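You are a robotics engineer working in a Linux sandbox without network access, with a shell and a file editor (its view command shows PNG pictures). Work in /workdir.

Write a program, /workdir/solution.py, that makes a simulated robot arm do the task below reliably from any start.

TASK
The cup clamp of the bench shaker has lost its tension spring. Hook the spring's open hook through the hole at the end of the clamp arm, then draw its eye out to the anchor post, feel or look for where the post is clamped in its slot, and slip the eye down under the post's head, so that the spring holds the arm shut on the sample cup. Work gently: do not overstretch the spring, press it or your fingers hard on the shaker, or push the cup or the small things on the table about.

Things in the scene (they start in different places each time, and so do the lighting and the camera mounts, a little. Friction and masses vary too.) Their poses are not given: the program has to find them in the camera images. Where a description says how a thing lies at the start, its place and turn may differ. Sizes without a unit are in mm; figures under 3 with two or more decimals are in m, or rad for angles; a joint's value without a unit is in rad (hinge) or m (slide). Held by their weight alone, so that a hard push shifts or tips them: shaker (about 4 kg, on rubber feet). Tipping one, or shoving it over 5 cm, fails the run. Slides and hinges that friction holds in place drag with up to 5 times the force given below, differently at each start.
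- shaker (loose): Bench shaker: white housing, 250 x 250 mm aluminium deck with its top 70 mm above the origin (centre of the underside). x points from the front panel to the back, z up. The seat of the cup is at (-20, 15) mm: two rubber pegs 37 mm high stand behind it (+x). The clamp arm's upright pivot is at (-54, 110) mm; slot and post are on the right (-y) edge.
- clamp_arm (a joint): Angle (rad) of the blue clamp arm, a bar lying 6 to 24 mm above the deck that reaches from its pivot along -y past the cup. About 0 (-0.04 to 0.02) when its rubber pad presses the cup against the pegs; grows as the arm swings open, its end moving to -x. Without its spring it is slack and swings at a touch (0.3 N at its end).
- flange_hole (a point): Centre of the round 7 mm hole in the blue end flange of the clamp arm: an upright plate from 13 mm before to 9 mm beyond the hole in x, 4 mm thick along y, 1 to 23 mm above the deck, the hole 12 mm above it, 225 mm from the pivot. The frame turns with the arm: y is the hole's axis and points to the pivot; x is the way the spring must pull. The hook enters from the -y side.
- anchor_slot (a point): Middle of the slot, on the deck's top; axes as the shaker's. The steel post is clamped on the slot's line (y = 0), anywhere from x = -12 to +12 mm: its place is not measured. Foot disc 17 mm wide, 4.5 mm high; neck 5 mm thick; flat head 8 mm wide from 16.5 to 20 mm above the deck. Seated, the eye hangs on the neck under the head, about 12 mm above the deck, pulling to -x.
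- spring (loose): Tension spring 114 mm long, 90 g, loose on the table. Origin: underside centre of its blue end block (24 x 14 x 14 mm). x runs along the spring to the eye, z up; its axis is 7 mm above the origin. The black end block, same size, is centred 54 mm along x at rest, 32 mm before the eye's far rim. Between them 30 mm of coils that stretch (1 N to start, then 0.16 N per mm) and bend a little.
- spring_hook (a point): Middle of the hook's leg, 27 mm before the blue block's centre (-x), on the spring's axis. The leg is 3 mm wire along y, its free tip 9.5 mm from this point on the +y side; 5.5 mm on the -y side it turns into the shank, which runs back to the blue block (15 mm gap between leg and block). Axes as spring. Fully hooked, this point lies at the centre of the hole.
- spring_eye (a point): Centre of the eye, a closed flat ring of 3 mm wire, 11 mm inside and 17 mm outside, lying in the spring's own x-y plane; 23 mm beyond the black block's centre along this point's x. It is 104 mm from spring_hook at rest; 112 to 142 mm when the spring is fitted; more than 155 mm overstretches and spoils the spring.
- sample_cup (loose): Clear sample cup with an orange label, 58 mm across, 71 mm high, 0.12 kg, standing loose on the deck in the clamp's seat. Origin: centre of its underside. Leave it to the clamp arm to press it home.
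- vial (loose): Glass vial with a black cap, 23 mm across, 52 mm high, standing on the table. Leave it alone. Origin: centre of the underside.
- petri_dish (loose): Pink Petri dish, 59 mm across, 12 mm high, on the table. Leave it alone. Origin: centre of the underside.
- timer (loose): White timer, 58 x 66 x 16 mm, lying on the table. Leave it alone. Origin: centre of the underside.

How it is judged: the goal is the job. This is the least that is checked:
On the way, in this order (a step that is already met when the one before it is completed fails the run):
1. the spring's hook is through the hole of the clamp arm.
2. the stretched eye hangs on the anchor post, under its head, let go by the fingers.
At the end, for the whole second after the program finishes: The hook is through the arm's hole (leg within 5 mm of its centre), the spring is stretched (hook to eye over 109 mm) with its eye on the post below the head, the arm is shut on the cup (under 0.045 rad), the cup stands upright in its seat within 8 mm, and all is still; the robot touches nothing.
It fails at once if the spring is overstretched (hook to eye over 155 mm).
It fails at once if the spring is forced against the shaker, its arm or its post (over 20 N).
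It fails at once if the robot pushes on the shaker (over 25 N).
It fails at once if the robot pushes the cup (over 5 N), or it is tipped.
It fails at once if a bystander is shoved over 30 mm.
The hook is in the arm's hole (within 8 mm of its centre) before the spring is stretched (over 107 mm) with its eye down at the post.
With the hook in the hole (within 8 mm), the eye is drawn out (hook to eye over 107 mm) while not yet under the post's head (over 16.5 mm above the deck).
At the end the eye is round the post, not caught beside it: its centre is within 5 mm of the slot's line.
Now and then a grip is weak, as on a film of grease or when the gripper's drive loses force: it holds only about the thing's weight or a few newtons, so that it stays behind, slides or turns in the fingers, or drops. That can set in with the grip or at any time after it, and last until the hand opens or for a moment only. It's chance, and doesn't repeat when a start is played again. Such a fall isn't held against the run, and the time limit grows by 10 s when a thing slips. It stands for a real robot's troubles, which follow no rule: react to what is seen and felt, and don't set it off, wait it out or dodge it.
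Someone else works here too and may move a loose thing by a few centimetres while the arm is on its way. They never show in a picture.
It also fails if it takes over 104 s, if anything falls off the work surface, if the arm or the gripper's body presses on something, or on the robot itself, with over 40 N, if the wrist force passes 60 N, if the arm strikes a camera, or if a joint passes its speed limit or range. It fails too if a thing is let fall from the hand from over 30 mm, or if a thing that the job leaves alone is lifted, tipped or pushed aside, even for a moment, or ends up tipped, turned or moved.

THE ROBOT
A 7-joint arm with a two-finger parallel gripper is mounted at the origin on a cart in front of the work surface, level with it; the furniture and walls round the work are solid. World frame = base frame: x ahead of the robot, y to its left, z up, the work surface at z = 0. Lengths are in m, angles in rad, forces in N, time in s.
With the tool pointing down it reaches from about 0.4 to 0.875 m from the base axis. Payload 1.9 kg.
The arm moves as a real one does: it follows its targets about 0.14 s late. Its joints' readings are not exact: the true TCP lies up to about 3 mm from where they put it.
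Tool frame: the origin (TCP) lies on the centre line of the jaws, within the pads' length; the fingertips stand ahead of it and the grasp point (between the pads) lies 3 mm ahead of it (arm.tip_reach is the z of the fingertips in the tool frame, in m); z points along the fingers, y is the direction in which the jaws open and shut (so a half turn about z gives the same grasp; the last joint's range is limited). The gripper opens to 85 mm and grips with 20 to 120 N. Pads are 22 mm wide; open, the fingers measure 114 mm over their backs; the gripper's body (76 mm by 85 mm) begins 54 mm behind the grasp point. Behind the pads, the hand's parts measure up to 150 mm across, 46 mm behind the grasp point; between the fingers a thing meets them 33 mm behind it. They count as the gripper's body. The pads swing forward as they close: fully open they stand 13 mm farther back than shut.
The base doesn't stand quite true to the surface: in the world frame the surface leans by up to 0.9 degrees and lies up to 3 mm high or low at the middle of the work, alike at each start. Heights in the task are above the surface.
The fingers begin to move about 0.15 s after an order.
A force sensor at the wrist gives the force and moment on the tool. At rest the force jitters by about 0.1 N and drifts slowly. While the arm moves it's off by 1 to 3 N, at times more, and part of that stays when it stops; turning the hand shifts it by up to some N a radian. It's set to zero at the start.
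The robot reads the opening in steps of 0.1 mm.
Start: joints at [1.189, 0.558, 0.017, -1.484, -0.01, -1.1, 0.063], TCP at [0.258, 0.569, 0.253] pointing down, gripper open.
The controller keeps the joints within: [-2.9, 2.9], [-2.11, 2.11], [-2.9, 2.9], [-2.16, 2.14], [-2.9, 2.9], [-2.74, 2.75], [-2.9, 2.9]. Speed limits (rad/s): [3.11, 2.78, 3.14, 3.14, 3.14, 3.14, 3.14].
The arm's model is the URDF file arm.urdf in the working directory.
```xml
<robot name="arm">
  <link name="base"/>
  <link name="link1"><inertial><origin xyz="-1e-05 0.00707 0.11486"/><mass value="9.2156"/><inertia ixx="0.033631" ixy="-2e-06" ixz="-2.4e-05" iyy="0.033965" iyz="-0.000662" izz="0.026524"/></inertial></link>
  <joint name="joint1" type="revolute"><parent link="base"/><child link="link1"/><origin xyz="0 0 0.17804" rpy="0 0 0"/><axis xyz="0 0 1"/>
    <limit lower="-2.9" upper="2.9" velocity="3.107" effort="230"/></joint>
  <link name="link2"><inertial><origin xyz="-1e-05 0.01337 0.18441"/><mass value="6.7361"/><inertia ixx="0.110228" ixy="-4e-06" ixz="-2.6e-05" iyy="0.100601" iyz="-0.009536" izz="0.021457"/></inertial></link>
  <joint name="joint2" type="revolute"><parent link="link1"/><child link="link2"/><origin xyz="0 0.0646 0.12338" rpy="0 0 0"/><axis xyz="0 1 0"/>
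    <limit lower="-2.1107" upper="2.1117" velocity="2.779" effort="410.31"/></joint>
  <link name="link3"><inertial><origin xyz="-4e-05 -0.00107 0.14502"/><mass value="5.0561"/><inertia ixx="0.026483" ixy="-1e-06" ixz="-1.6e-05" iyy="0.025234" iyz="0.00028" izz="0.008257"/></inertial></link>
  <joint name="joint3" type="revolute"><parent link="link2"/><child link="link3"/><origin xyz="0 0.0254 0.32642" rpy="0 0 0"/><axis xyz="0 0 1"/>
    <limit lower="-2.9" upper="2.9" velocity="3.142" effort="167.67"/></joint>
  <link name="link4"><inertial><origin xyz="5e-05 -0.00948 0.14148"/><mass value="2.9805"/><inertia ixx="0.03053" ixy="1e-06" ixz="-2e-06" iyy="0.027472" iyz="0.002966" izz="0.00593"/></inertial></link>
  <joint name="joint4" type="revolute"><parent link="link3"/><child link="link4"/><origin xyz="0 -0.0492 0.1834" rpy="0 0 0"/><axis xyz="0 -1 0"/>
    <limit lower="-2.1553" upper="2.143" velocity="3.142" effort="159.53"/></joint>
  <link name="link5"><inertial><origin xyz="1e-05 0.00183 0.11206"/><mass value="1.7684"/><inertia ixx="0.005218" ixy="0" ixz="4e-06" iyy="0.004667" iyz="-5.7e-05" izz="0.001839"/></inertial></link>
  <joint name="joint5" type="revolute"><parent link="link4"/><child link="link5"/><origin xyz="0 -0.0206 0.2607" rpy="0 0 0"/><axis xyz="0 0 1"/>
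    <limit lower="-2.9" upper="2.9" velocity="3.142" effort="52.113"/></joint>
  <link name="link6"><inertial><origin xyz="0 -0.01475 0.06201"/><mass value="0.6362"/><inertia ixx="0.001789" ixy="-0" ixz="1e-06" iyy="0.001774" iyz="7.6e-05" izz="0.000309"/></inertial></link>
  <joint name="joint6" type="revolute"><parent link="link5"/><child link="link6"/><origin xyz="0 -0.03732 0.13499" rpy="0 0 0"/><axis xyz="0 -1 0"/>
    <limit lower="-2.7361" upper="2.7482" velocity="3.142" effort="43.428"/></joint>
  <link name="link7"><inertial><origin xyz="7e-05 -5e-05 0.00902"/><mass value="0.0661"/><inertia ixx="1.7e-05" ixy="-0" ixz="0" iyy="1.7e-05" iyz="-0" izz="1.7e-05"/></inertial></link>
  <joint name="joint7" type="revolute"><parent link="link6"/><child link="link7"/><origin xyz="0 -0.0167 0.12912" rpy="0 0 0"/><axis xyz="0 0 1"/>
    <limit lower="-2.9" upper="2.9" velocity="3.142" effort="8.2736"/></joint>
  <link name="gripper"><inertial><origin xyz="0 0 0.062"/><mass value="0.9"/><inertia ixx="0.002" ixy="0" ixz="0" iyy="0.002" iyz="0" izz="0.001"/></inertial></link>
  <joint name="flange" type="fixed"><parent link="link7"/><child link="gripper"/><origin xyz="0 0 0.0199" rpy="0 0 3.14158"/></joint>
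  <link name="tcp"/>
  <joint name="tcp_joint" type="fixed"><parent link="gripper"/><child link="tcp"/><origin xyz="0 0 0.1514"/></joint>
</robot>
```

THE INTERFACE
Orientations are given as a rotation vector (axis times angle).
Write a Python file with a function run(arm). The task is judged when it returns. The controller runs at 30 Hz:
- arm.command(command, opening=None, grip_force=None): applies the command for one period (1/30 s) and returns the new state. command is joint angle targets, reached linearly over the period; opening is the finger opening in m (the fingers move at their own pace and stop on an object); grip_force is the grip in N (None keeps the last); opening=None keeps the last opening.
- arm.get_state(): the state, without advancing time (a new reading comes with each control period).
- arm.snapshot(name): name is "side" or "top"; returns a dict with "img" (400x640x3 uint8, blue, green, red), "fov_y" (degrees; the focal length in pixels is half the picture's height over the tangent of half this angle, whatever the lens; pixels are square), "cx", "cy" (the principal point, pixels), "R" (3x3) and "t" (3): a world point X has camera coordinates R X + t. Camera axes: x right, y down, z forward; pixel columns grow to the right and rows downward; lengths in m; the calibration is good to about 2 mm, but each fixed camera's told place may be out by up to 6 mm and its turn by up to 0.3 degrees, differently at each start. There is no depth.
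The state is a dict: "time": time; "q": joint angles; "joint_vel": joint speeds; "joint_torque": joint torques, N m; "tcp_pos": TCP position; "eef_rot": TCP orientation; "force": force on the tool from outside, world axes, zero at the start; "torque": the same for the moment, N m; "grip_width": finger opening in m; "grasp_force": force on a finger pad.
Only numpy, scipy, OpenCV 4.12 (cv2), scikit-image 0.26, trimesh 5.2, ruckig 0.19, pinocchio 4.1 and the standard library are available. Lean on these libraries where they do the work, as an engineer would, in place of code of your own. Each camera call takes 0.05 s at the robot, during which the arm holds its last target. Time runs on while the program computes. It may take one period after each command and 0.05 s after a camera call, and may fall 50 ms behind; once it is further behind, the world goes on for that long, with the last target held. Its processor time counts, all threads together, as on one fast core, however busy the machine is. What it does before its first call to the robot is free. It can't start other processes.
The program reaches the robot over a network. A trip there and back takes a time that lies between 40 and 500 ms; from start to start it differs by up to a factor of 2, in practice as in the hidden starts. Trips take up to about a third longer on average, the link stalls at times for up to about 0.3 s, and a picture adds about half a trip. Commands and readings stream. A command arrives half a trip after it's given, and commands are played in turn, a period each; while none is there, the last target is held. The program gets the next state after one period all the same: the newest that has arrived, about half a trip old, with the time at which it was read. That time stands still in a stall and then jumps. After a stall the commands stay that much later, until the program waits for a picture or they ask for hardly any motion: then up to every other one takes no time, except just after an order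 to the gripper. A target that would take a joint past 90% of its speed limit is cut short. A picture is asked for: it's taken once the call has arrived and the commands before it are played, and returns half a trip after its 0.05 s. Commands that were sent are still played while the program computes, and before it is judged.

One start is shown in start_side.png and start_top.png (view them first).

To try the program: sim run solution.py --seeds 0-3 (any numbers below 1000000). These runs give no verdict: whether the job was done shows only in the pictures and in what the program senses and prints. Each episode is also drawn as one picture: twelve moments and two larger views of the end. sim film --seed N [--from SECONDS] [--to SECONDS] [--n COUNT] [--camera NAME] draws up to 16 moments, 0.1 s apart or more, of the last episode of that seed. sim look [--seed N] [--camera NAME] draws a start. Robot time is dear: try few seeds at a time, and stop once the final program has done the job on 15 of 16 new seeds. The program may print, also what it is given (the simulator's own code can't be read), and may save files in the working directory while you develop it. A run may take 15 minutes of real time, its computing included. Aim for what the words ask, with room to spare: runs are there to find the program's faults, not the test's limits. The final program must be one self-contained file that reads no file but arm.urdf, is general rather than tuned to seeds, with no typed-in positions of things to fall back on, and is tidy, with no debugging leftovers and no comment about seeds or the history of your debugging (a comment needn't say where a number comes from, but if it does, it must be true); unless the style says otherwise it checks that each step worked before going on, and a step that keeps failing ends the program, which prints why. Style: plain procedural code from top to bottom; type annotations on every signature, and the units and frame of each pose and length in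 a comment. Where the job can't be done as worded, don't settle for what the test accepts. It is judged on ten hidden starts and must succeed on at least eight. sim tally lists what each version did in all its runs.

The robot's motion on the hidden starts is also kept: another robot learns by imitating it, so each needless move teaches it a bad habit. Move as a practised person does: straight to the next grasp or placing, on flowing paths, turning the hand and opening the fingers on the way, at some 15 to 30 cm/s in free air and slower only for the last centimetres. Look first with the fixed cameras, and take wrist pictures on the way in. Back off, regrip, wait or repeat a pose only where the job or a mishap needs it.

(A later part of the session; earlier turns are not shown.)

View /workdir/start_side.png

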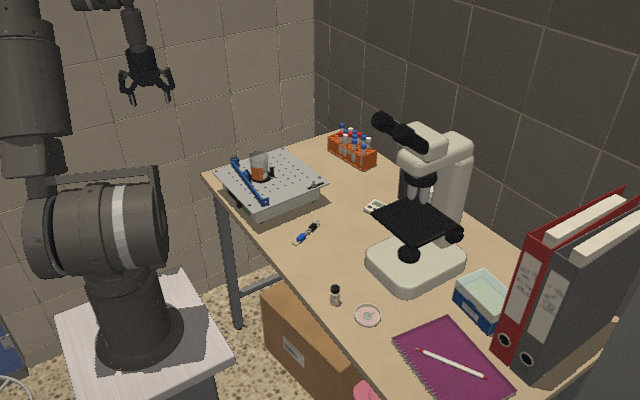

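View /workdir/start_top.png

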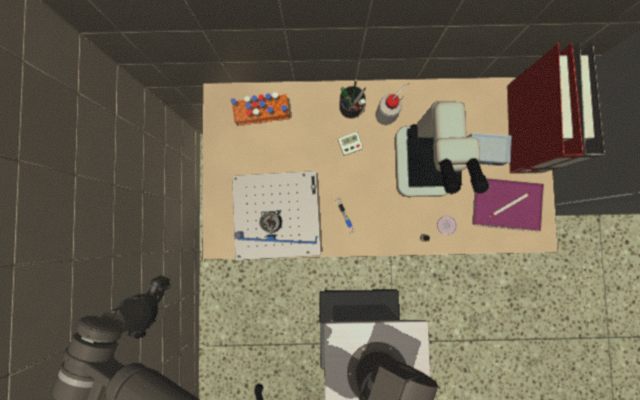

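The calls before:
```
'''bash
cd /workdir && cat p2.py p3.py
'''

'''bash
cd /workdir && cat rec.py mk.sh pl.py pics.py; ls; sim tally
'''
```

```text


# ---------------------------------------------------------------- moving

MODEL = pin.buildModelFromUrdf("arm.urdf")
MODEL_DATA = MODEL.createData()
TCP = MODEL.getFrameId("tcp")
HALF_TURN = pose(roll=np.pi)  # between the tool frame and the hand frame
TURN_RADIUS = 0.15  # m of path that a radian of turning counts for
FAST, BRISK, GENTLE, SLOW, CREEP = 0.28, 0.10, 0.04, 0.015, 0.003  # m/s
OPENING = 26 * MM  # round the black block
GRIP = 25.0  # N


@dataclass
class Robot:
    """The arm and what was last asked of it."""
    arm: Any
    state: dict[str, Any]  # newest reading
    joints: Array  # last joint targets, rad
    target: Array  # last target pose of the hand, table frame
    side_shift: Array  # correction to the side camera's told place; m, table frame
    stale: int = 0  # periods since the last new reading


def hand_at(joints: Array) -> Array:
    """Pose of the hand (table frame) for joint angles (rad)."""
    pin.framesForwardKinematics(MODEL, MODEL_DATA, joints)
    return np.linalg.inv(TABLE) @ MODEL_DATA.oMf[TCP].homogeneous @ HALF_TURN


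def hand_pose(state: dict[str, Any]) -> Array:
    """Pose of the hand (table frame) in a reading."""
    return hand_at(state["q"])


def solve_joints(joints: Array, hand: Array) -> Array:
    """Joint angles (rad) near `joints` for a hand pose (table frame), elbow kept upright."""
    goal = TABLE @ hand @ HALF_TURN
    joints, moving = joints.copy(), [0, 1, 3, 4, 5, 6]
    joints[2] *= 0.9
    for _ in range(4):
        jacobian = pin.computeFrameJacobian(MODEL, MODEL_DATA, joints, TCP, pin.LOCAL_WORLD_ALIGNED)
        tool = pin.updateFramePlacement(MODEL, MODEL_DATA, TCP)
        error = np.append(goal[:3, 3] - tool.translation, pin.log3(goal[:3, :3] @ tool.rotation.T))
        joints[moving] += np.linalg.solve(jacobian[:, moving], error)
    if np.abs(error).max() > MM or (np.abs(joints) > MODEL.upperPositionLimit - 0.03).any():
        raise Mishap("a pose is out of the arm's reach")
    return joints


def nod(joints: Array, drop: float) -> Array:
    """Hand pose (table frame) `drop` (m) lower than at `joints`, by the shoulder joint alone."""
    jacobian = pin.computeFrameJacobian(MODEL, MODEL_DATA, joints, TCP, pin.LOCAL_WORLD_ALIGNED)
    return hand_at(joints - np.eye(7)[1] * drop / jacobian[2, 1])


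def curve(poses: list[Array]) -> BSpline:
    """Spline over 0..1 from the first pose to the last, rounding off those between.

    Its values are x, y, z (m), yaw, pitch and roll (rad), in the poses' frame.
    """
    points = np.array([[*p[:3, 3], *pin.rpy.matrixToRpy(p[:3, :3])[::-1]] for p in poses])
    degree = min(len(poses) - 1, 2)
    return BSpline(np.pad(np.linspace(0, 1, len(poses) - degree + 1), degree, "edge"), points, degree)


def path(poses: list[Array], speed: float) -> Iterator[Array]:
    """Poses along the curve, one a period, from rest to rest at up to `speed` (m/s)."""
    spline, along = curve(poses), np.linspace(0, 1, 200)
    strides = np.diff(spline(along), axis=0) * np.repeat((1, TURN_RADIUS), 3)
    lengths = np.append(0, np.cumsum(np.linalg.norm(strides, axis=1) + 1e-9))
    limits, profile = ruckig.InputParameter(1), ruckig.Trajectory(1)
    limits.current_position, limits.target_position = [0], [lengths[-1]]
    limits.max_velocity, limits.max_acceleration = [speed], [0.05 + 2 * speed]
    limits.max_jerk = [0.5 + 8 * speed]
    ruckig.Ruckig(1).calculate(limits, profile)
    for time in np.arange(PERIOD, profile.duration + PERIOD, PERIOD):
        done = profile.at_time(min(time, profile.duration))[0][0]
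        yield pose(*spline(np.interp(done, lengths, along)))


def step(robot: Robot, hand: Array, opening: float | None = None) -> None:
    """Command a hand pose (table frame) and finger opening (m) for one period."""
    robot.joints, robot.target = solve_joints(robot.joints, hand), hand
    state = robot.arm.command(robot.joints, opening, None if opening is None else GRIP)
    robot.stale = robot.stale + 1 if state["time"] == robot.state["time"] else 0
    robot.state = state


def glide(robot: Robot, poses: list[Array], speed: float, opening: float | None = None) -> None:
    """Move the hand on one smooth path (table frame; m/s), setting the opening (m) on the way."""
    for hand in path([robot.target, *poses], speed):
        step(robot, hand, opening)


def holding(robot: Robot) -> bool:
    """Whether the fingers are shut on something as wide as a block."""
    return 11.5 * MM < robot.state["grip_width"] < 15.5 * MM


def carry(robot: Robot, poses: list[Array], speed: float) -> None:
    """Glide with the spring in the hand (table frame; m/s); slows to a halt if it is lost."""
    route = path([robot.target, *poses], speed)
    for hand in route:
        step(robot, hand)
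        if not holding(robot):
            ahead = [hand, *islice(route, 4)]
            for share in np.sin(np.linspace(0, np.pi / 2, 7)[1:]):
                step(robot, pose(*curve([hand, ahead[-1]])(share)))
            raise Mishap("the spring slipped out of the fingers")


def feel_along(robot: Robot, poses: list[Array], speed: float, limit: float) -> bool:
    """Like glide, but stops when the force changes by `limit` (N); True if the end was reached."""
    start = robot.state["force"]
    for hand in path([robot.target, *poses], speed):
        step(robot, hand)
        while robot.stale > 2:  # no feeling while the link stalls
            step(robot, hand)
        if np.linalg.norm(robot.state["force"] - start) > limit:
            return False
    return True


def settle(robot: Robot, tolerance: float) -> None:
    """Hold the target until the hand is within `tolerance` (m) of it or has stuck short of it."""
    for count in range(60):
        if np.linalg.norm(hand_pose(robot.state)[:3, 3] - robot.target[:3, 3]) < tolerance:
            return
        if count > 18 and not robot.stale and np.abs(robot.state["joint_vel"]).max() < 0.003:
            return
        step(robot, robot.target)


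def set_fingers(robot: Robot, opening: float) -> None:
    """Open or shut the fingers (m) and wait until they are there or grip something."""
    for _ in range(45):
        step(robot, robot.target, opening)
        gripping = opening == 0 and robot.state["grasp_force"] > 0.6 * GRIP
        if gripping or abs(robot.state["grip_width"] - opening) < 6 * MM:
            return


def look(robot: Robot) -> View:
    """A picture from the side camera; the robot's reading is brought up to date with it."""
    view = make_view(robot.arm.snapshot("side"), "side", robot.side_shift)
    robot.state = robot.arm.get_state()
    return view


# ---------------------------------------------------------------- getting at the spring

@dataclass
class Scene:
    """What is known of the bench; poses in the table frame."""
    deck: Array
    angle: float  # of the clamp arm, rad
    post: Array  # foot of the post; m, deck frame
    microscope: list[Box]
    spring: Array  # where it last lay


def survey(robot: Robot) -> Scene:
    """First look at the bench, with the top camera."""
    view = make_view(robot.arm.snapshot("top"), "top")
    deck = find_deck(view, (0.62, 0.15), 0.3, np.arange(-0.4, 0.41, 0.025))  # the arm's reach
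    spring = find_spring(view, deck)
    return Scene(deck, arm_angle(view, deck), SLOT + (find_post(view, deck), 0, 0),
                 find_microscope(view, spring[:3, 3]), spring)


def refresh(scene: Scene, view: View) -> None:
    """Find the shaker and the loose spring again: either may have been moved."""
    yaws = yaw_of(scene.deck) + np.arange(-0.2, 0.21, 0.025)
    scene.deck = find_deck(view, scene.deck[:2, 3], 0.06, yaws)
    scene.spring = find_spring(view, scene.deck)


def align_camera(robot: Robot, scene: Scene, view: View, shift: Array) -> View:
    """Correct the side camera, which showed the hand `shift` (m, table frame) from its place."""
    robot.side_shift = robot.side_shift - shift
    scene.deck = pose(*-shift) @ scene.deck
    return replace(view, camera=pose(*-shift) @ view.camera)


def on_deck(scene: Scene) -> bool:
    """Whether the spring lies on the shaker's deck."""
    return scene.spring[2, 3] > DECK_HEIGHT


def hooked(scene: Scene) -> bool:
    """Whether the spring lies with its hook in the hole."""
    x, y, _ = local(hole_pose(scene.deck, scene.angle), apply(scene.spring, (HOOK_X, 0, 0)))
    return on_deck(scene) and abs(x) < 7 * MM and abs(y) < 8 * MM


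def hand_skin(opening: float) -> Array:
    """Points (m, hand frame) on the outside of the hand and wrist, for a finger opening (m)."""
    gap = opening / 2 / MM
    # Height above the fingertips, half width along the jaws and half thickness, in mm.
    outline = np.array([(0, gap + 12, 11), (25, gap + 14, 11), (40, gap + 26, 12), (46, gap + 32, 19),
                        (55, gap + 35, 19), (70, gap / 2 + 49, 19), (74, gap / 2 + 51, 38), (95, 68, 38),
                        (108, 56, 38), (118, 43, 38), (270, 40, 40), (300, 45, 45), (370, 45, 45)])
    heights = np.arange(0, 370, 4.0)
    wide, thick = (np.interp(heights, outline[:, 0], outline[:, k]) for k in (1, 2))
    links, body = np.minimum(thick, 19), np.minimum(wide, 30)
    skin = [np.column_stack([side * x, end * y, heights]) for side, end in product((-1, 1), repeat=2)
            for x, y in ((links, wide), (thick, body), (thick, body / 3))]
    return np.vstack(skin) * MM + (0, 0, fingertip_z(opening))


def clearance(scene: Scene, route: list[Array], skin: Array) -> float:
    """Least gap (m) to the shaker and microscope of points (m, hand frame) taken along a route."""
    obstacles = [box(scene.deck, (-125, -125, -8), (125, 125, 0)),
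                 box(scene.deck, (-105, -105, -70), (105, 105, 0)),
                 box(hole_pose(scene.deck, scene.angle), (-15, -2, -12), (11, 225, 12)),
                 box(scene.deck @ pose(*scene.post), (-6, -6, 0), (6, 6, 20)), *scene.microscope]
    points = np.vstack([apply(pose(*at), skin) for at in curve(route)(np.linspace(0, 1, 18))])
    return min(np.sqrt((((np.abs(local(frame, points)) - size / 2).clip(0) ** 2) @ np.ones(3)).min())
               for frame, size in obstacles)


def rolled_height(roll: float) -> float:
    """Height (m) of a block's centre over its support when the jaws have rolled it (rad)."""
    return BLOCK_HALF * (np.cos(roll) + abs(np.sin(roll)))


def plan_grasp(scene: Scene, spring: Array) -> list[Array] | None:
    """Hand poses (table frame) from well above the black block down to the grasp, if there is room.

    Straight down with the hand upright is best. Next to an obstacle the hand comes in from the
    side, or leans a little. The spring must clear the deck on the way back up.
    """
    ends = np.array([(x, y, z) for x in (-83, -60, 0, 30) for y in (-8, 10) for z in (-25, -18, -11)]) * MM
    skin = np.vstack([hand_skin(OPENING), ends])
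    for roll, side in product((0, -0.07, 0.07, -0.14, 0.14), np.array([0, -30, 30, -55, 55]) * MM):
        # The lower finger's outer corner stays 3 mm above what the spring lies on.
        tips = (OPENING / 2 + 6.5 * MM) * abs(np.sin(roll)) + 3 * MM - rolled_height(roll)
        grasp = spring @ pose(z=rolled_height(roll) - BLOCK_HALF, roll=roll) @ pose(z=tips - fingertip_z(OPENING))
        route = [grasp @ pose(0, y, z * MM) for y, z in ((side, 100), (side, 45), (side / 2, 22), (0, 19), (0, 0))]
        if spring[2, 3] > DECK_HEIGHT or clearance(scene, route, skin) > 4 * MM:
            return route
    return None


def free_place(scene: Scene) -> tuple[Array, list[Array]]:
    """The nearest pose (table frame) beside the spring where it could be grasped, and that route."""
    for away in np.array([0, -15, 15, -30, 30, -45, 45, -60]) * MM:
        place = pose(*(away * scene.deck[:3, 1])) @ scene.spring
        route = plan_grasp(scene, place)
        if route:
            return place, route
    raise Mishap("there is no room for the hand near the spring")


def rake_out(robot: Robot, scene: Scene) -> None:
    """Sweep the black block away from the shaker with the edge of the shut fingers."""
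    x, y, _ = local(scene.deck, scene.spring[:3, 3])
    skew = yaw_of(scene.spring) - yaw_of(scene.deck)
    behind = (BLOCK_HALF + 9 * MM * abs(np.sin(skew))) / max(abs(np.cos(skew)), 0.5) + 5 * MM
    for lean in np.arange(0.1, 0.6, 0.04):
        # The pads' lower corner passes the block's top edge and stops 4 mm above the table.
        corner = scene.deck @ pose(x, y + behind + 10 * MM * np.tan(lean), 4 * MM - DECK_HEIGHT)
        start = corner @ pose(yaw=-np.pi / 2, pitch=lean) @ pose(-11 * MM, 0, -fingertip_z(0))
        route = [start @ pose(z=90 * MM), start @ pose(z=30 * MM), start]
        if clearance(scene, route, hand_skin(0)) > 3 * MM:
            break
    else:
        raise Mishap("the spring lies where the fingers cannot get behind it")
    dbg('rake', robot, 'D %.0f skew %.2f lean %.2f' % (-y*1e3-125, skew, lean))
    sweep = -(y + DECK_HALF + 72 * MM) * scene.deck[:3, 1]  # to 72 mm from the deck's edge
    glide(robot, [pose(z=40 * MM) @ robot.target, *route[:2]], FAST, 0.0)
    settle(robot, 2 * MM)
    if not feel_along(robot, [start], GENTLE, 6.0):
        glide(robot, route[:1], BRISK)
        raise Mishap("the fingers met something on their way behind the spring")
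    settle(robot, 1.5 * MM)
    glide(robot, [pose(*sweep) @ start @ pose(z=1.5 * MM)], GENTLE)
    glide(robot, [pose(z=40 * MM) @ robot.target], BRISK)
    scene.spring = pose(*sweep) @ scene.spring


def reach_spring(robot: Robot, scene: Scene) -> list[Array]:
    """Hover over the spring and look again; returns the route (table frame) to grasp it by."""
    for _ in range(3):
        hover = free_place(scene)[1][1]
        rise = max(robot.target[2, 3] - hover[2, 3], 0)
        glide(robot, [hover @ pose(z=rise), hover], FAST, OPENING)
        settle(robot, 2 * MM)
        view = look(robot)
        if not robot.side_shift.any():
            shift = find_fingers(view, hand_pose(robot.state), robot.state["grip_width"])
            view = align_camera(robot, scene, view, shift)
        refresh(scene, view)
        if on_deck(scene):
            scene.angle = arm_angle(view, scene.deck)
        route = plan_grasp(scene, scene.spring)
        if route:
            return route
        rake_out(robot, scene)
    raise Mishap("there is no room for the hand round the spring")


def pick_up(robot: Robot, scene: Scene, route: list[Array]) -> Array:
    """Go down the route and grasp the black block; returns the spring's pose in the hand frame."""
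    glide(robot, route[1:], BRISK)
    settle(robot, 1 * MM)
    set_fingers(robot, 0.0)
    view = look(robot)
    hand = hand_pose(robot.state)
    roll = pin.rpy.matrixToRpy(hand[:3, :3])[0]
    height = scene.spring[2, 3] - BLOCK_HALF + rolled_height(roll)
    hold = pose(local(hand, scene.spring[:3, 3])[0], 0, (height - hand[2, 3]) / np.cos(roll))
    if not holding(robot):
        raise Mishap("the fingers missed the black block")
    shift = find_blue_block(view, hand @ hold @ pose(BLUE_X))
    dbg('pick', robot, 'roll %.2f yaw %.2f side %.0f' % (roll, yaw_of(hand), local(route[-1],route[0][:3,3])[1]*1e3), 'blue', shift@hand[:3,:3]*1e3, '%.1f'%(robot.state['grip_width']*1e3), hooked(scene))
    if (np.abs(shift @ hand[:3, :2]) > (4 * MM, 8 * MM)).any():
        raise Mishap("the spring is not where it should be in the fingers")
    if not on_deck(scene):
        align_camera(robot, scene, view, shift)
    return hold


# ---------------------------------------------------------------- fitting the spring

BLUE_SAG, HOOK_SAG = 2.3 * MM, 4.2 * MM  # droop of the spring held level by its black block
STANDOFF = 20 * MM  # from the hole to the hook's middle before it goes in
HEAD_TOP = 20 * MM  # above the deck
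HOOK_AT_REST = PIVOT + (0, -ARM_LENGTH - 0.5 * MM, 0)  # deck frame, the clamp arm about shut


def blue_shift(robot: Robot, view: View, hold: Array, droop: float = 0) -> Array:
    """Shift (m, table frame) of the held spring's blue block, the hook hanging `droop` (m) lower."""
    block = pose(BLUE_X, 0, -BLUE_SAG * (1 + droop / HOOK_SAG), pitch=(HOOK_SAG - BLUE_SAG) / (HOOK_X - BLUE_X))
    return find_blue_block(view, hand_pose(robot.state) @ hold @ block)


def hook_in(robot: Robot, scene: Scene, hold: Array, route: list[Array]) -> None:
    """Carry the spring back up the route and to the clamp arm; pass its hook through the hole."""
    def hand_for(hole: Array, depth: float, droop: float) -> Array:
        return hole @ pose(-HOOK_X, depth, HOOK_SAG + droop) @ np.linalg.inv(hold)

    hole = hole_pose(scene.deck, scene.angle)
    carry(robot, [*(route[1:2] if on_deck(scene) else route[-2::-1]),
                  hand_for(hole, -STANDOFF - 25 * MM, 2 * MM), hand_for(hole, -STANDOFF, 0)], 0.2)
    for droop in np.array([0, 2, -2]) * MM:
        settle(robot, 0.7 * MM)
        view = look(robot)
        shift = blue_shift(robot, view, hold, droop)
        if np.linalg.norm(shift) > 4.5 * MM + 3 * abs(droop):
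            raise Mishap("the spring has turned in the fingers")
        view = align_camera(robot, scene, view, shift)
        scene.deck = find_deck(view, scene.deck[:2, 3], 0.04, [yaw_of(scene.deck)])
        hole = find_hole(view, scene.deck)
        dbg('hover', robot, 'blue', shift*1e3, 'hole r %.1f'% (np.linalg.norm(local(scene.deck, hole[:3,3])-PIVOT)*1e3), 'angle', np.array([scene.angle, yaw_of(scene.deck)-yaw_of(hole)]))
        scene.angle = yaw_of(scene.deck) - yaw_of(hole)
        went_in = feel_along(robot, [hand_for(hole, depth * MM, droop) for depth in (-16, -13, 0)], SLOW, 3.5)
        dbg('in', robot, went_in, robot.state['force'])
        if went_in:
            return
        carry(robot, [hand_for(hole, -STANDOFF - 3 * MM, droop)], GENTLE)
    raise Mishap("the hook would not go into the hole")


def hand_for_eye(scene: Scene, hold: Array, eye: ArrayLike) -> Array:
    """Hand pose (table frame) that has the eye at a point (m, deck frame), in line with the hook."""
    heading = np.arctan2(eye[1] - HOOK_AT_REST[1], eye[0] - HOOK_AT_REST[0])
    return scene.deck @ pose(*eye, yaw=heading) @ pose(-EYE_X) @ np.linalg.inv(hold)


def slack_pose(scene: Scene, hold: Array, height: float, aside: float = 0) -> Array:
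    """Hand pose (table frame) with the hooked spring not yet stretched; eye place in m, deck frame."""
    return hand_for_eye(scene, hold, (HOOK_AT_REST[0] + EYE_X - HOOK_X, HOOK_AT_REST[1] + aside, height))


def lower_eye(robot: Robot, scene: Scene, hold: Array, aim: Array) -> tuple[Array, Array] | None:
    """Draw the eye out over `aim` (m, deck frame) and lower it round the post's neck.

    Returns None if it went down. If it met the head, the hand is lifted again, and the eye's
    place (m) and the force on it (N) are returned, both in the deck frame.

    Under the spring's pull a joint that reverses sticks for some millimetres. So every joint
    runs one way in the draw, what it lags by is then added on, and the shoulder alone lowers
    the eye; its arc also takes the eye's far rim in under the head.
    """
    entry = solve_joints(robot.joints, hand_for_eye(scene, hold, aim + (0, 0, HEAD_TOP)))
    swing = solve_joints(robot.joints, slack_pose(scene, hold, HEAD_TOP))[0] - entry[0]  # rad
    aside = np.clip(7 * MM - 0.6 * swing, 0, 9 * MM)  # so that the base joint has a way to run
    slack = robot.state["force"]
    carry(robot, [slack_pose(scene, hold, 26 * MM, aside), nod(entry, -6.5 * MM)], GENTLE)
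    settle(robot, 0.3 * MM)
    pull = (slack - robot.state["force"]) @ scene.deck[:3, 0]
    dbg('drawn', robot, 'post %.1f aside %.1f' % (scene.post[0]*1e3, aside*1e3), 'pull', (robot.state['force'] - slack) @ scene.deck[:3, :3], 'lag', (robot.joints - robot.state["q"])*1e3)
    if pull < 0.5 * (1 + 160 * (aim[0] - HOOK_AT_REST[0] - 115 * MM)) + 0.5:
        raise Mishap("the spring does not pull on the clamp arm")
    entry += (robot.joints - robot.state["q"]).clip(-0.012, 0.012)
    carry(robot, [nod(entry, -3 * MM)], SLOW)
    before = robot.state["force"]
    err=lambda:(local(scene.deck, apply(hand_pose(robot.state)@hold,(EYE_X,0,0)))-scene.post)*1e3
    ok = feel_along(robot, [nod(entry, 1.5 * MM)], CREEP, 3.0); dbg('past', robot, ok, err(), (robot.state['force'] - before)@scene.deck[:3,:3])
    if ok and feel_along(robot, [nod(entry, 8 * MM)], 0.6 * SLOW, 5.0):
        settle(robot, 2 * MM)
        dbg('down', robot, err(), (robot.state['force'] - before)@scene.deck[:3,:3])
        if robot.state["force"][2] - before[2] < 5:
            return None
    eye = local(scene.deck, apply(hand_pose(robot.state) @ hold, (EYE_X, 0, 0)))
    force = (robot.state["force"] - before) @ scene.deck[:3, :3]
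    carry(robot, [nod(entry, -12 * MM)], BRISK)
    return eye, force


def hang_eye(robot: Robot, scene: Scene, hold: Array) -> None:
    """Hang the eye on the post, feeling for the post if need be, and let go."""
    # Belief in how far the post is from where it was seen (m, deck frame). The side camera's
    # line of sight is the least sure direction.
    cell = 0.25 * MM
    errors = np.dstack(np.mgrid[-32:33, -32:33]) * cell
    sight = local(scene.deck, scene.deck[:3, 3] + SIGHT)[:2]
    along = errors @ sight / np.linalg.norm(sight)
    belief = np.exp(-(along / (2.5 * MM)) ** 2 / 2 - ((errors ** 2).sum(2) - along ** 2) / (1.5 * MM) ** 2 / 2)
    for _ in range(4):
        best = errors.reshape(-1, 2)[gaussian_filter(belief, MM / cell).argmax()]
        touch = lower_eye(robot, scene, hold, scene.post + (*best, 0) + OFFSET)
        if touch is None:
            set_fingers(robot, OPENING)
            return
        eye, force = touch
        offset = errors - (eye - scene.post - OFFSET)[:2]
        distance = np.linalg.norm(offset, axis=2) + 1e-9
        belief *= np.where(distance < 1.6 * MM, 0.02, 1)
        sideways = force[:2] - (0.2 * force[2], 0.1 * force[2])  # less the drag of the arc
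        if np.linalg.norm(sideways) > 0.7 * force[2]:  # the rim slid on the head's edge
            cosine = offset @ sideways / distance / np.linalg.norm(sideways)
            belief *= 0.02 + np.exp(4 * (cosine - 1)) * (distance < 3.5 * MM)
        carry(robot, [slack_pose(scene, hold, 30 * MM), slack_pose(scene, hold, 20 * MM)], BRISK)
        settle(robot, 1 * MM)
        slip = blue_shift(robot, look(robot), hold) @ scene.deck[:3, :3]
        dbg('touch', robot, 'aim', best*1e3, force, 'slip', slip*1e3)
        if slip[0] < -3.5 * MM:
            raise Mishap("the spring has slid in the fingers")
    raise Mishap("the eye would not go over the post")


def check_fitted(robot: Robot, scene: Scene) -> None:
    """Lift the hand away and see that the spring spans from the shut arm to the post."""
    glide(robot, [robot.target @ pose(z=0.09)], 0.2)
    settle(robot, 5 * MM)
    view = look(robot)
    scene.angle = arm_angle(view, scene.deck)
    places = np.arange(10, 90) * MM  # along the spring, deck frame
    line = apply(scene.deck, [(x, SLOT[1], 13 * MM) for x in places])
    grey = np.convolve(sample(view, view.image.mean(2), line), np.ones(23), "valid")
    black = places[grey.argmin() + 11]
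    blue = find_blue_block(view, hole_pose(scene.deck, scene.angle) @ pose(BLUE_X - HOOK_X + 2 * MM, 0, -2 * MM))
    dbg('final', robot, 'angle %.3f black %.1f' % (scene.angle, (black - scene.post[0])*1e3+26), blue*1e3)
    if abs(black - (scene.post[0] - EYE_X - 3 * MM)) > 7 * MM:
        raise Mishap("the eye did not stay on the post")
    if np.linalg.norm(blue) > 8 * MM or scene.angle > 0.045:
        raise Mishap("the spring does not hold the clamp arm shut")


def put_down(robot: Robot, scene: Scene, hold: Array, route: list[Array], hooking: bool) -> None:
    """Lay the spring down, on the table if it was yet to be hooked, else on the deck."""
    if hooking and not on_deck(scene):
        # The hand sweeps forward as it sinks, so that a dangling spring lies down again.
        sweep = [route[0] @ pose(-75 * MM), route[0] @ pose(-10 * MM, 0, -25 * MM)]
        glide(robot, [*sweep, *route[1:-1], route[-1] @ pose(z=4 * MM)], BRISK)
    elif hooking:
        glide(robot, [robot.target @ pose(z=35 * MM), route[1], route[-1] @ pose(z=4 * MM)], BRISK)
    else:
        glide(robot, [slack_pose(scene, hold, 28 * MM), slack_pose(scene, hold, 10 * MM)], GENTLE)
    settle(robot, 2 * MM)


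def fit_spring(robot: Robot, scene: Scene) -> None:
    """One try at the whole job, from wherever the spring lies. On a mishap it is laid down."""
    route = reach_spring(robot, scene)
    try:
        hold = pick_up(robot, scene, route)
    except Mishap:
        set_fingers(robot, OPENING)
        glide(robot, route[-2:0:-1], BRISK)
        raise
    hooking = not hooked(scene)
    try:
        if hooking:
            hook_in(robot, scene, hold, route)
            hooking = False
        hang_eye(robot, scene, hold)
    except Mishap:
        if holding(robot):
            put_down(robot, scene, hold, route, hooking)
        set_fingers(robot, OPENING)
        low = robot.target[2, 3] < route[1][2, 3] and not on_deck(scene)
        glide(robot, route[2:0:-1] if low else [pose(z=50 * MM) @ robot.target], BRISK)
        raise
    check_fitted(robot, scene)


def run(arm: Any) -> None:
    """Fit the spring; after a mishap look again and go on from what is seen."""
    state = arm.get_state()
    robot = Robot(arm, state, state["q"].copy(), hand_pose(state), np.zeros(3))
    scene = None
    for _ in range(5):
        try:
            if scene is None:
                scene = survey(robot)
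            else:
                settle(robot, 3 * MM)
                refresh(scene, look(robot))
            fit_spring(robot, scene)
            print("The spring is fitted.")
            return
        except Mishap as mishap:
            print(f"{robot.state['time']:.1f} s: {mishap}")
    print("Giving up: a step keeps failing.")


def dbg(tag, robot, *a): print('%5.1f' % robot.state['time'], tag, *a)
OFFSET=np.zeros(3); SIGHT=np.array([.6,.8,0])
```

```text


# ---- development recorder
import pickle as _pk, traceback as _tb
class _Rec:
    def __init__(s,arm): s.a=arm; s.log=[]; s.tip_reach=arm.tip_reach
    def command(s,q,o=None,g=None): r=s.a.command(q,o,g); s.log.append(('c',r,np.array(q),o)); return r
    def get_state(s): r=s.a.get_state(); s.log.append(('g',r)); return r
    def snapshot(s,n): r=s.a.snapshot(n); s.log.append(('s',r,n,s.a.get_state())); return r
_run=run
def run(arm):
    np.set_printoptions(precision=2,suppress=True,linewidth=200)
    a=_Rec(arm)
    try: _run(a)
    except BaseException as e:
        print('EXC',_tb.format_exc()[-500:]); raise
    finally:
        t=[e for e in a.log if e[0]=='s' and e[2]=='top'][0][1]['t']; k='%05d'%(abs(t[0])*1e7%1e5)
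        _pk.dump(a.log,open(f'data/{TAG}_{k}.pkl','wb')); print('log',k)
(cat p1.py p2.py p3.py; echo "$1"; cat rec.py) > dev.py
import pickle,sys
from plot import plot
exec(open('p1.py').read()+open('p2.py').read())
f,t0,t1=sys.argv[1],float(sys.argv[2]),float(sys.argv[3])
L=[e for e in pickle.load(open(f'data/{f}.pkl','rb')) if e[0]=='c' and t0<e[1]['time']<t1]
t=np.array([e[1]['time'] for e in L]); P=np.array([e[1]['tcp_pos'] for e in L])*1e3; F=np.array([e[1]['force'] for e in L])
C=[]
for e in L: pin.framesForwardKinematics(MODEL,MODEL_DATA,e[2]); C.append(MODEL_DATA.oMf[TCP].translation*1e3)
C=np.array(C); Q=np.array([e[2] for e in L]); q=np.array([e[1]['q'] for e in L]); tau=np.array([e[1]['joint_torque'] for e in L])
d=float(sys.argv[4]) if len(sys.argv)>4 else .35
Qd=np.array([np.interp(t-d,t,a) for a in Q.T]).T; Cd=np.array([np.interp(t-d,t,a) for a in C.T]).T
plot([('z',[(t,P[:,2]),(t,Cd[:,2])]),('xyz err',[(t,(P-Cd)[:,k].clip(-6,6)) for k in range(3)]),('F',[(t,F[:,k]) for k in range(3)]),('q err 1 2 4 6 5 7',[(t,((q-Qd)[:,j]*1e3).clip(-15,15)) for j in (0,1,3,5,4,6)]),('tau 1 2 4',[(t,tau[:,j]-tau[:,j].mean()) for j in (0,1,3)]),('tau 5 6',[(t,tau[:,j]) for j in (4,5)])],'a.png',H=230)
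import pickle,sys,dbg
exec(open('p1.py').read()+open('p2.py').read())
O=[]
for a in sys.argv[1:]:
    f,idx=a.split(':'); L=[e for e in pickle.load(open(f'data/{f}.pkl','rb')) if e[0]=='s']
    for i in map(int,idx.split(',')):
        e=L[i]; v=make_view(e[1],e[2]); P=hand_pose(e[3])[:3,3].copy(); P[2]=min(P[2],.11); u,w=project(v,P).astype(int)
        im=cv2.resize((255*(v.image[w-16:w+30,u-52:u+22]/255)**.6).astype(np.uint8),None,fx=8,fy=8,interpolation=cv2.INTER_CUBIC); cv2.putText(im,'%s %d %.1f'%(f,i,e[3]['time']),(5,15),0,.5,(0,0,255)); O.append(im)
dbg.tile('b.png',O,3)
a.png
arm.urdf
b.png
c1.py
c2.py
c3.py
c4.py
c5.py
data
dbg.py
dev.py
e3.py
exp1.py
exp2.py
grab.py
mk.sh
p1.py
p2.py
p3.py
pics
pics.py
pl.py
plot.py
rec.py
start_side.png
start_top.png
t1.py
t10.py
t11.py
t12.py
t13.py
t14.py
t2.py
t3.py
t4.py
t5.py
t6.py
t7.py
t8.py
t9.py
v1.py
v2.py
v3.py
v4.py
v5.py
v6.py
v7.py
vis.py
version 1, grab.py: 4 runs, on seeds 0-3; peak wrist force 0 N, highest fall 0 mm, largest shift of a thing to be left alone 0 mm
version 2, exp1.py: 1 runs, on seeds 0; peak wrist force 46 N, highest fall 0 mm, largest shift of a thing to be left alone 0 mm
version 3, exp2.py: 1 runs, on seeds 2; peak wrist force 0 N, highest fall 0 mm, largest shift of a thing to be left alone 0 mm
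version 4, exp2.py: 1 runs, on seeds 2; peak wrist force 1 N, highest fall 0 mm, largest shift of a thing to be left alone 0 mm
version 5, grab.py: 20 runs, on seeds 4-23; peak wrist force 0 N, highest fall 0 mm, largest shift of a thing to be left alone 0 mm
version 6, dev.py: 4 runs, on seeds 0-3; peak wrist force 48 N, highest fall 0 mm, largest shift of a thing to be left alone 0 mm
version 7, dev.py: 4 runs, on seeds 0-3; peak wrist force 19 N, highest fall 0 mm, largest shift of a thing to be left alone 0 mm
version 8, dev.py: 4 runs, on seeds 0-3; peak wrist force 13 N, highest fall 0 mm, largest shift of a thing to be left alone 0 mm
version 9, dev.py: 4 runs, on seeds 1-3,15; peak wrist force 46 N, highest fall 0 mm, largest shift of a thing to be left alone 0 mm
The program as it stands hasn't run.
```

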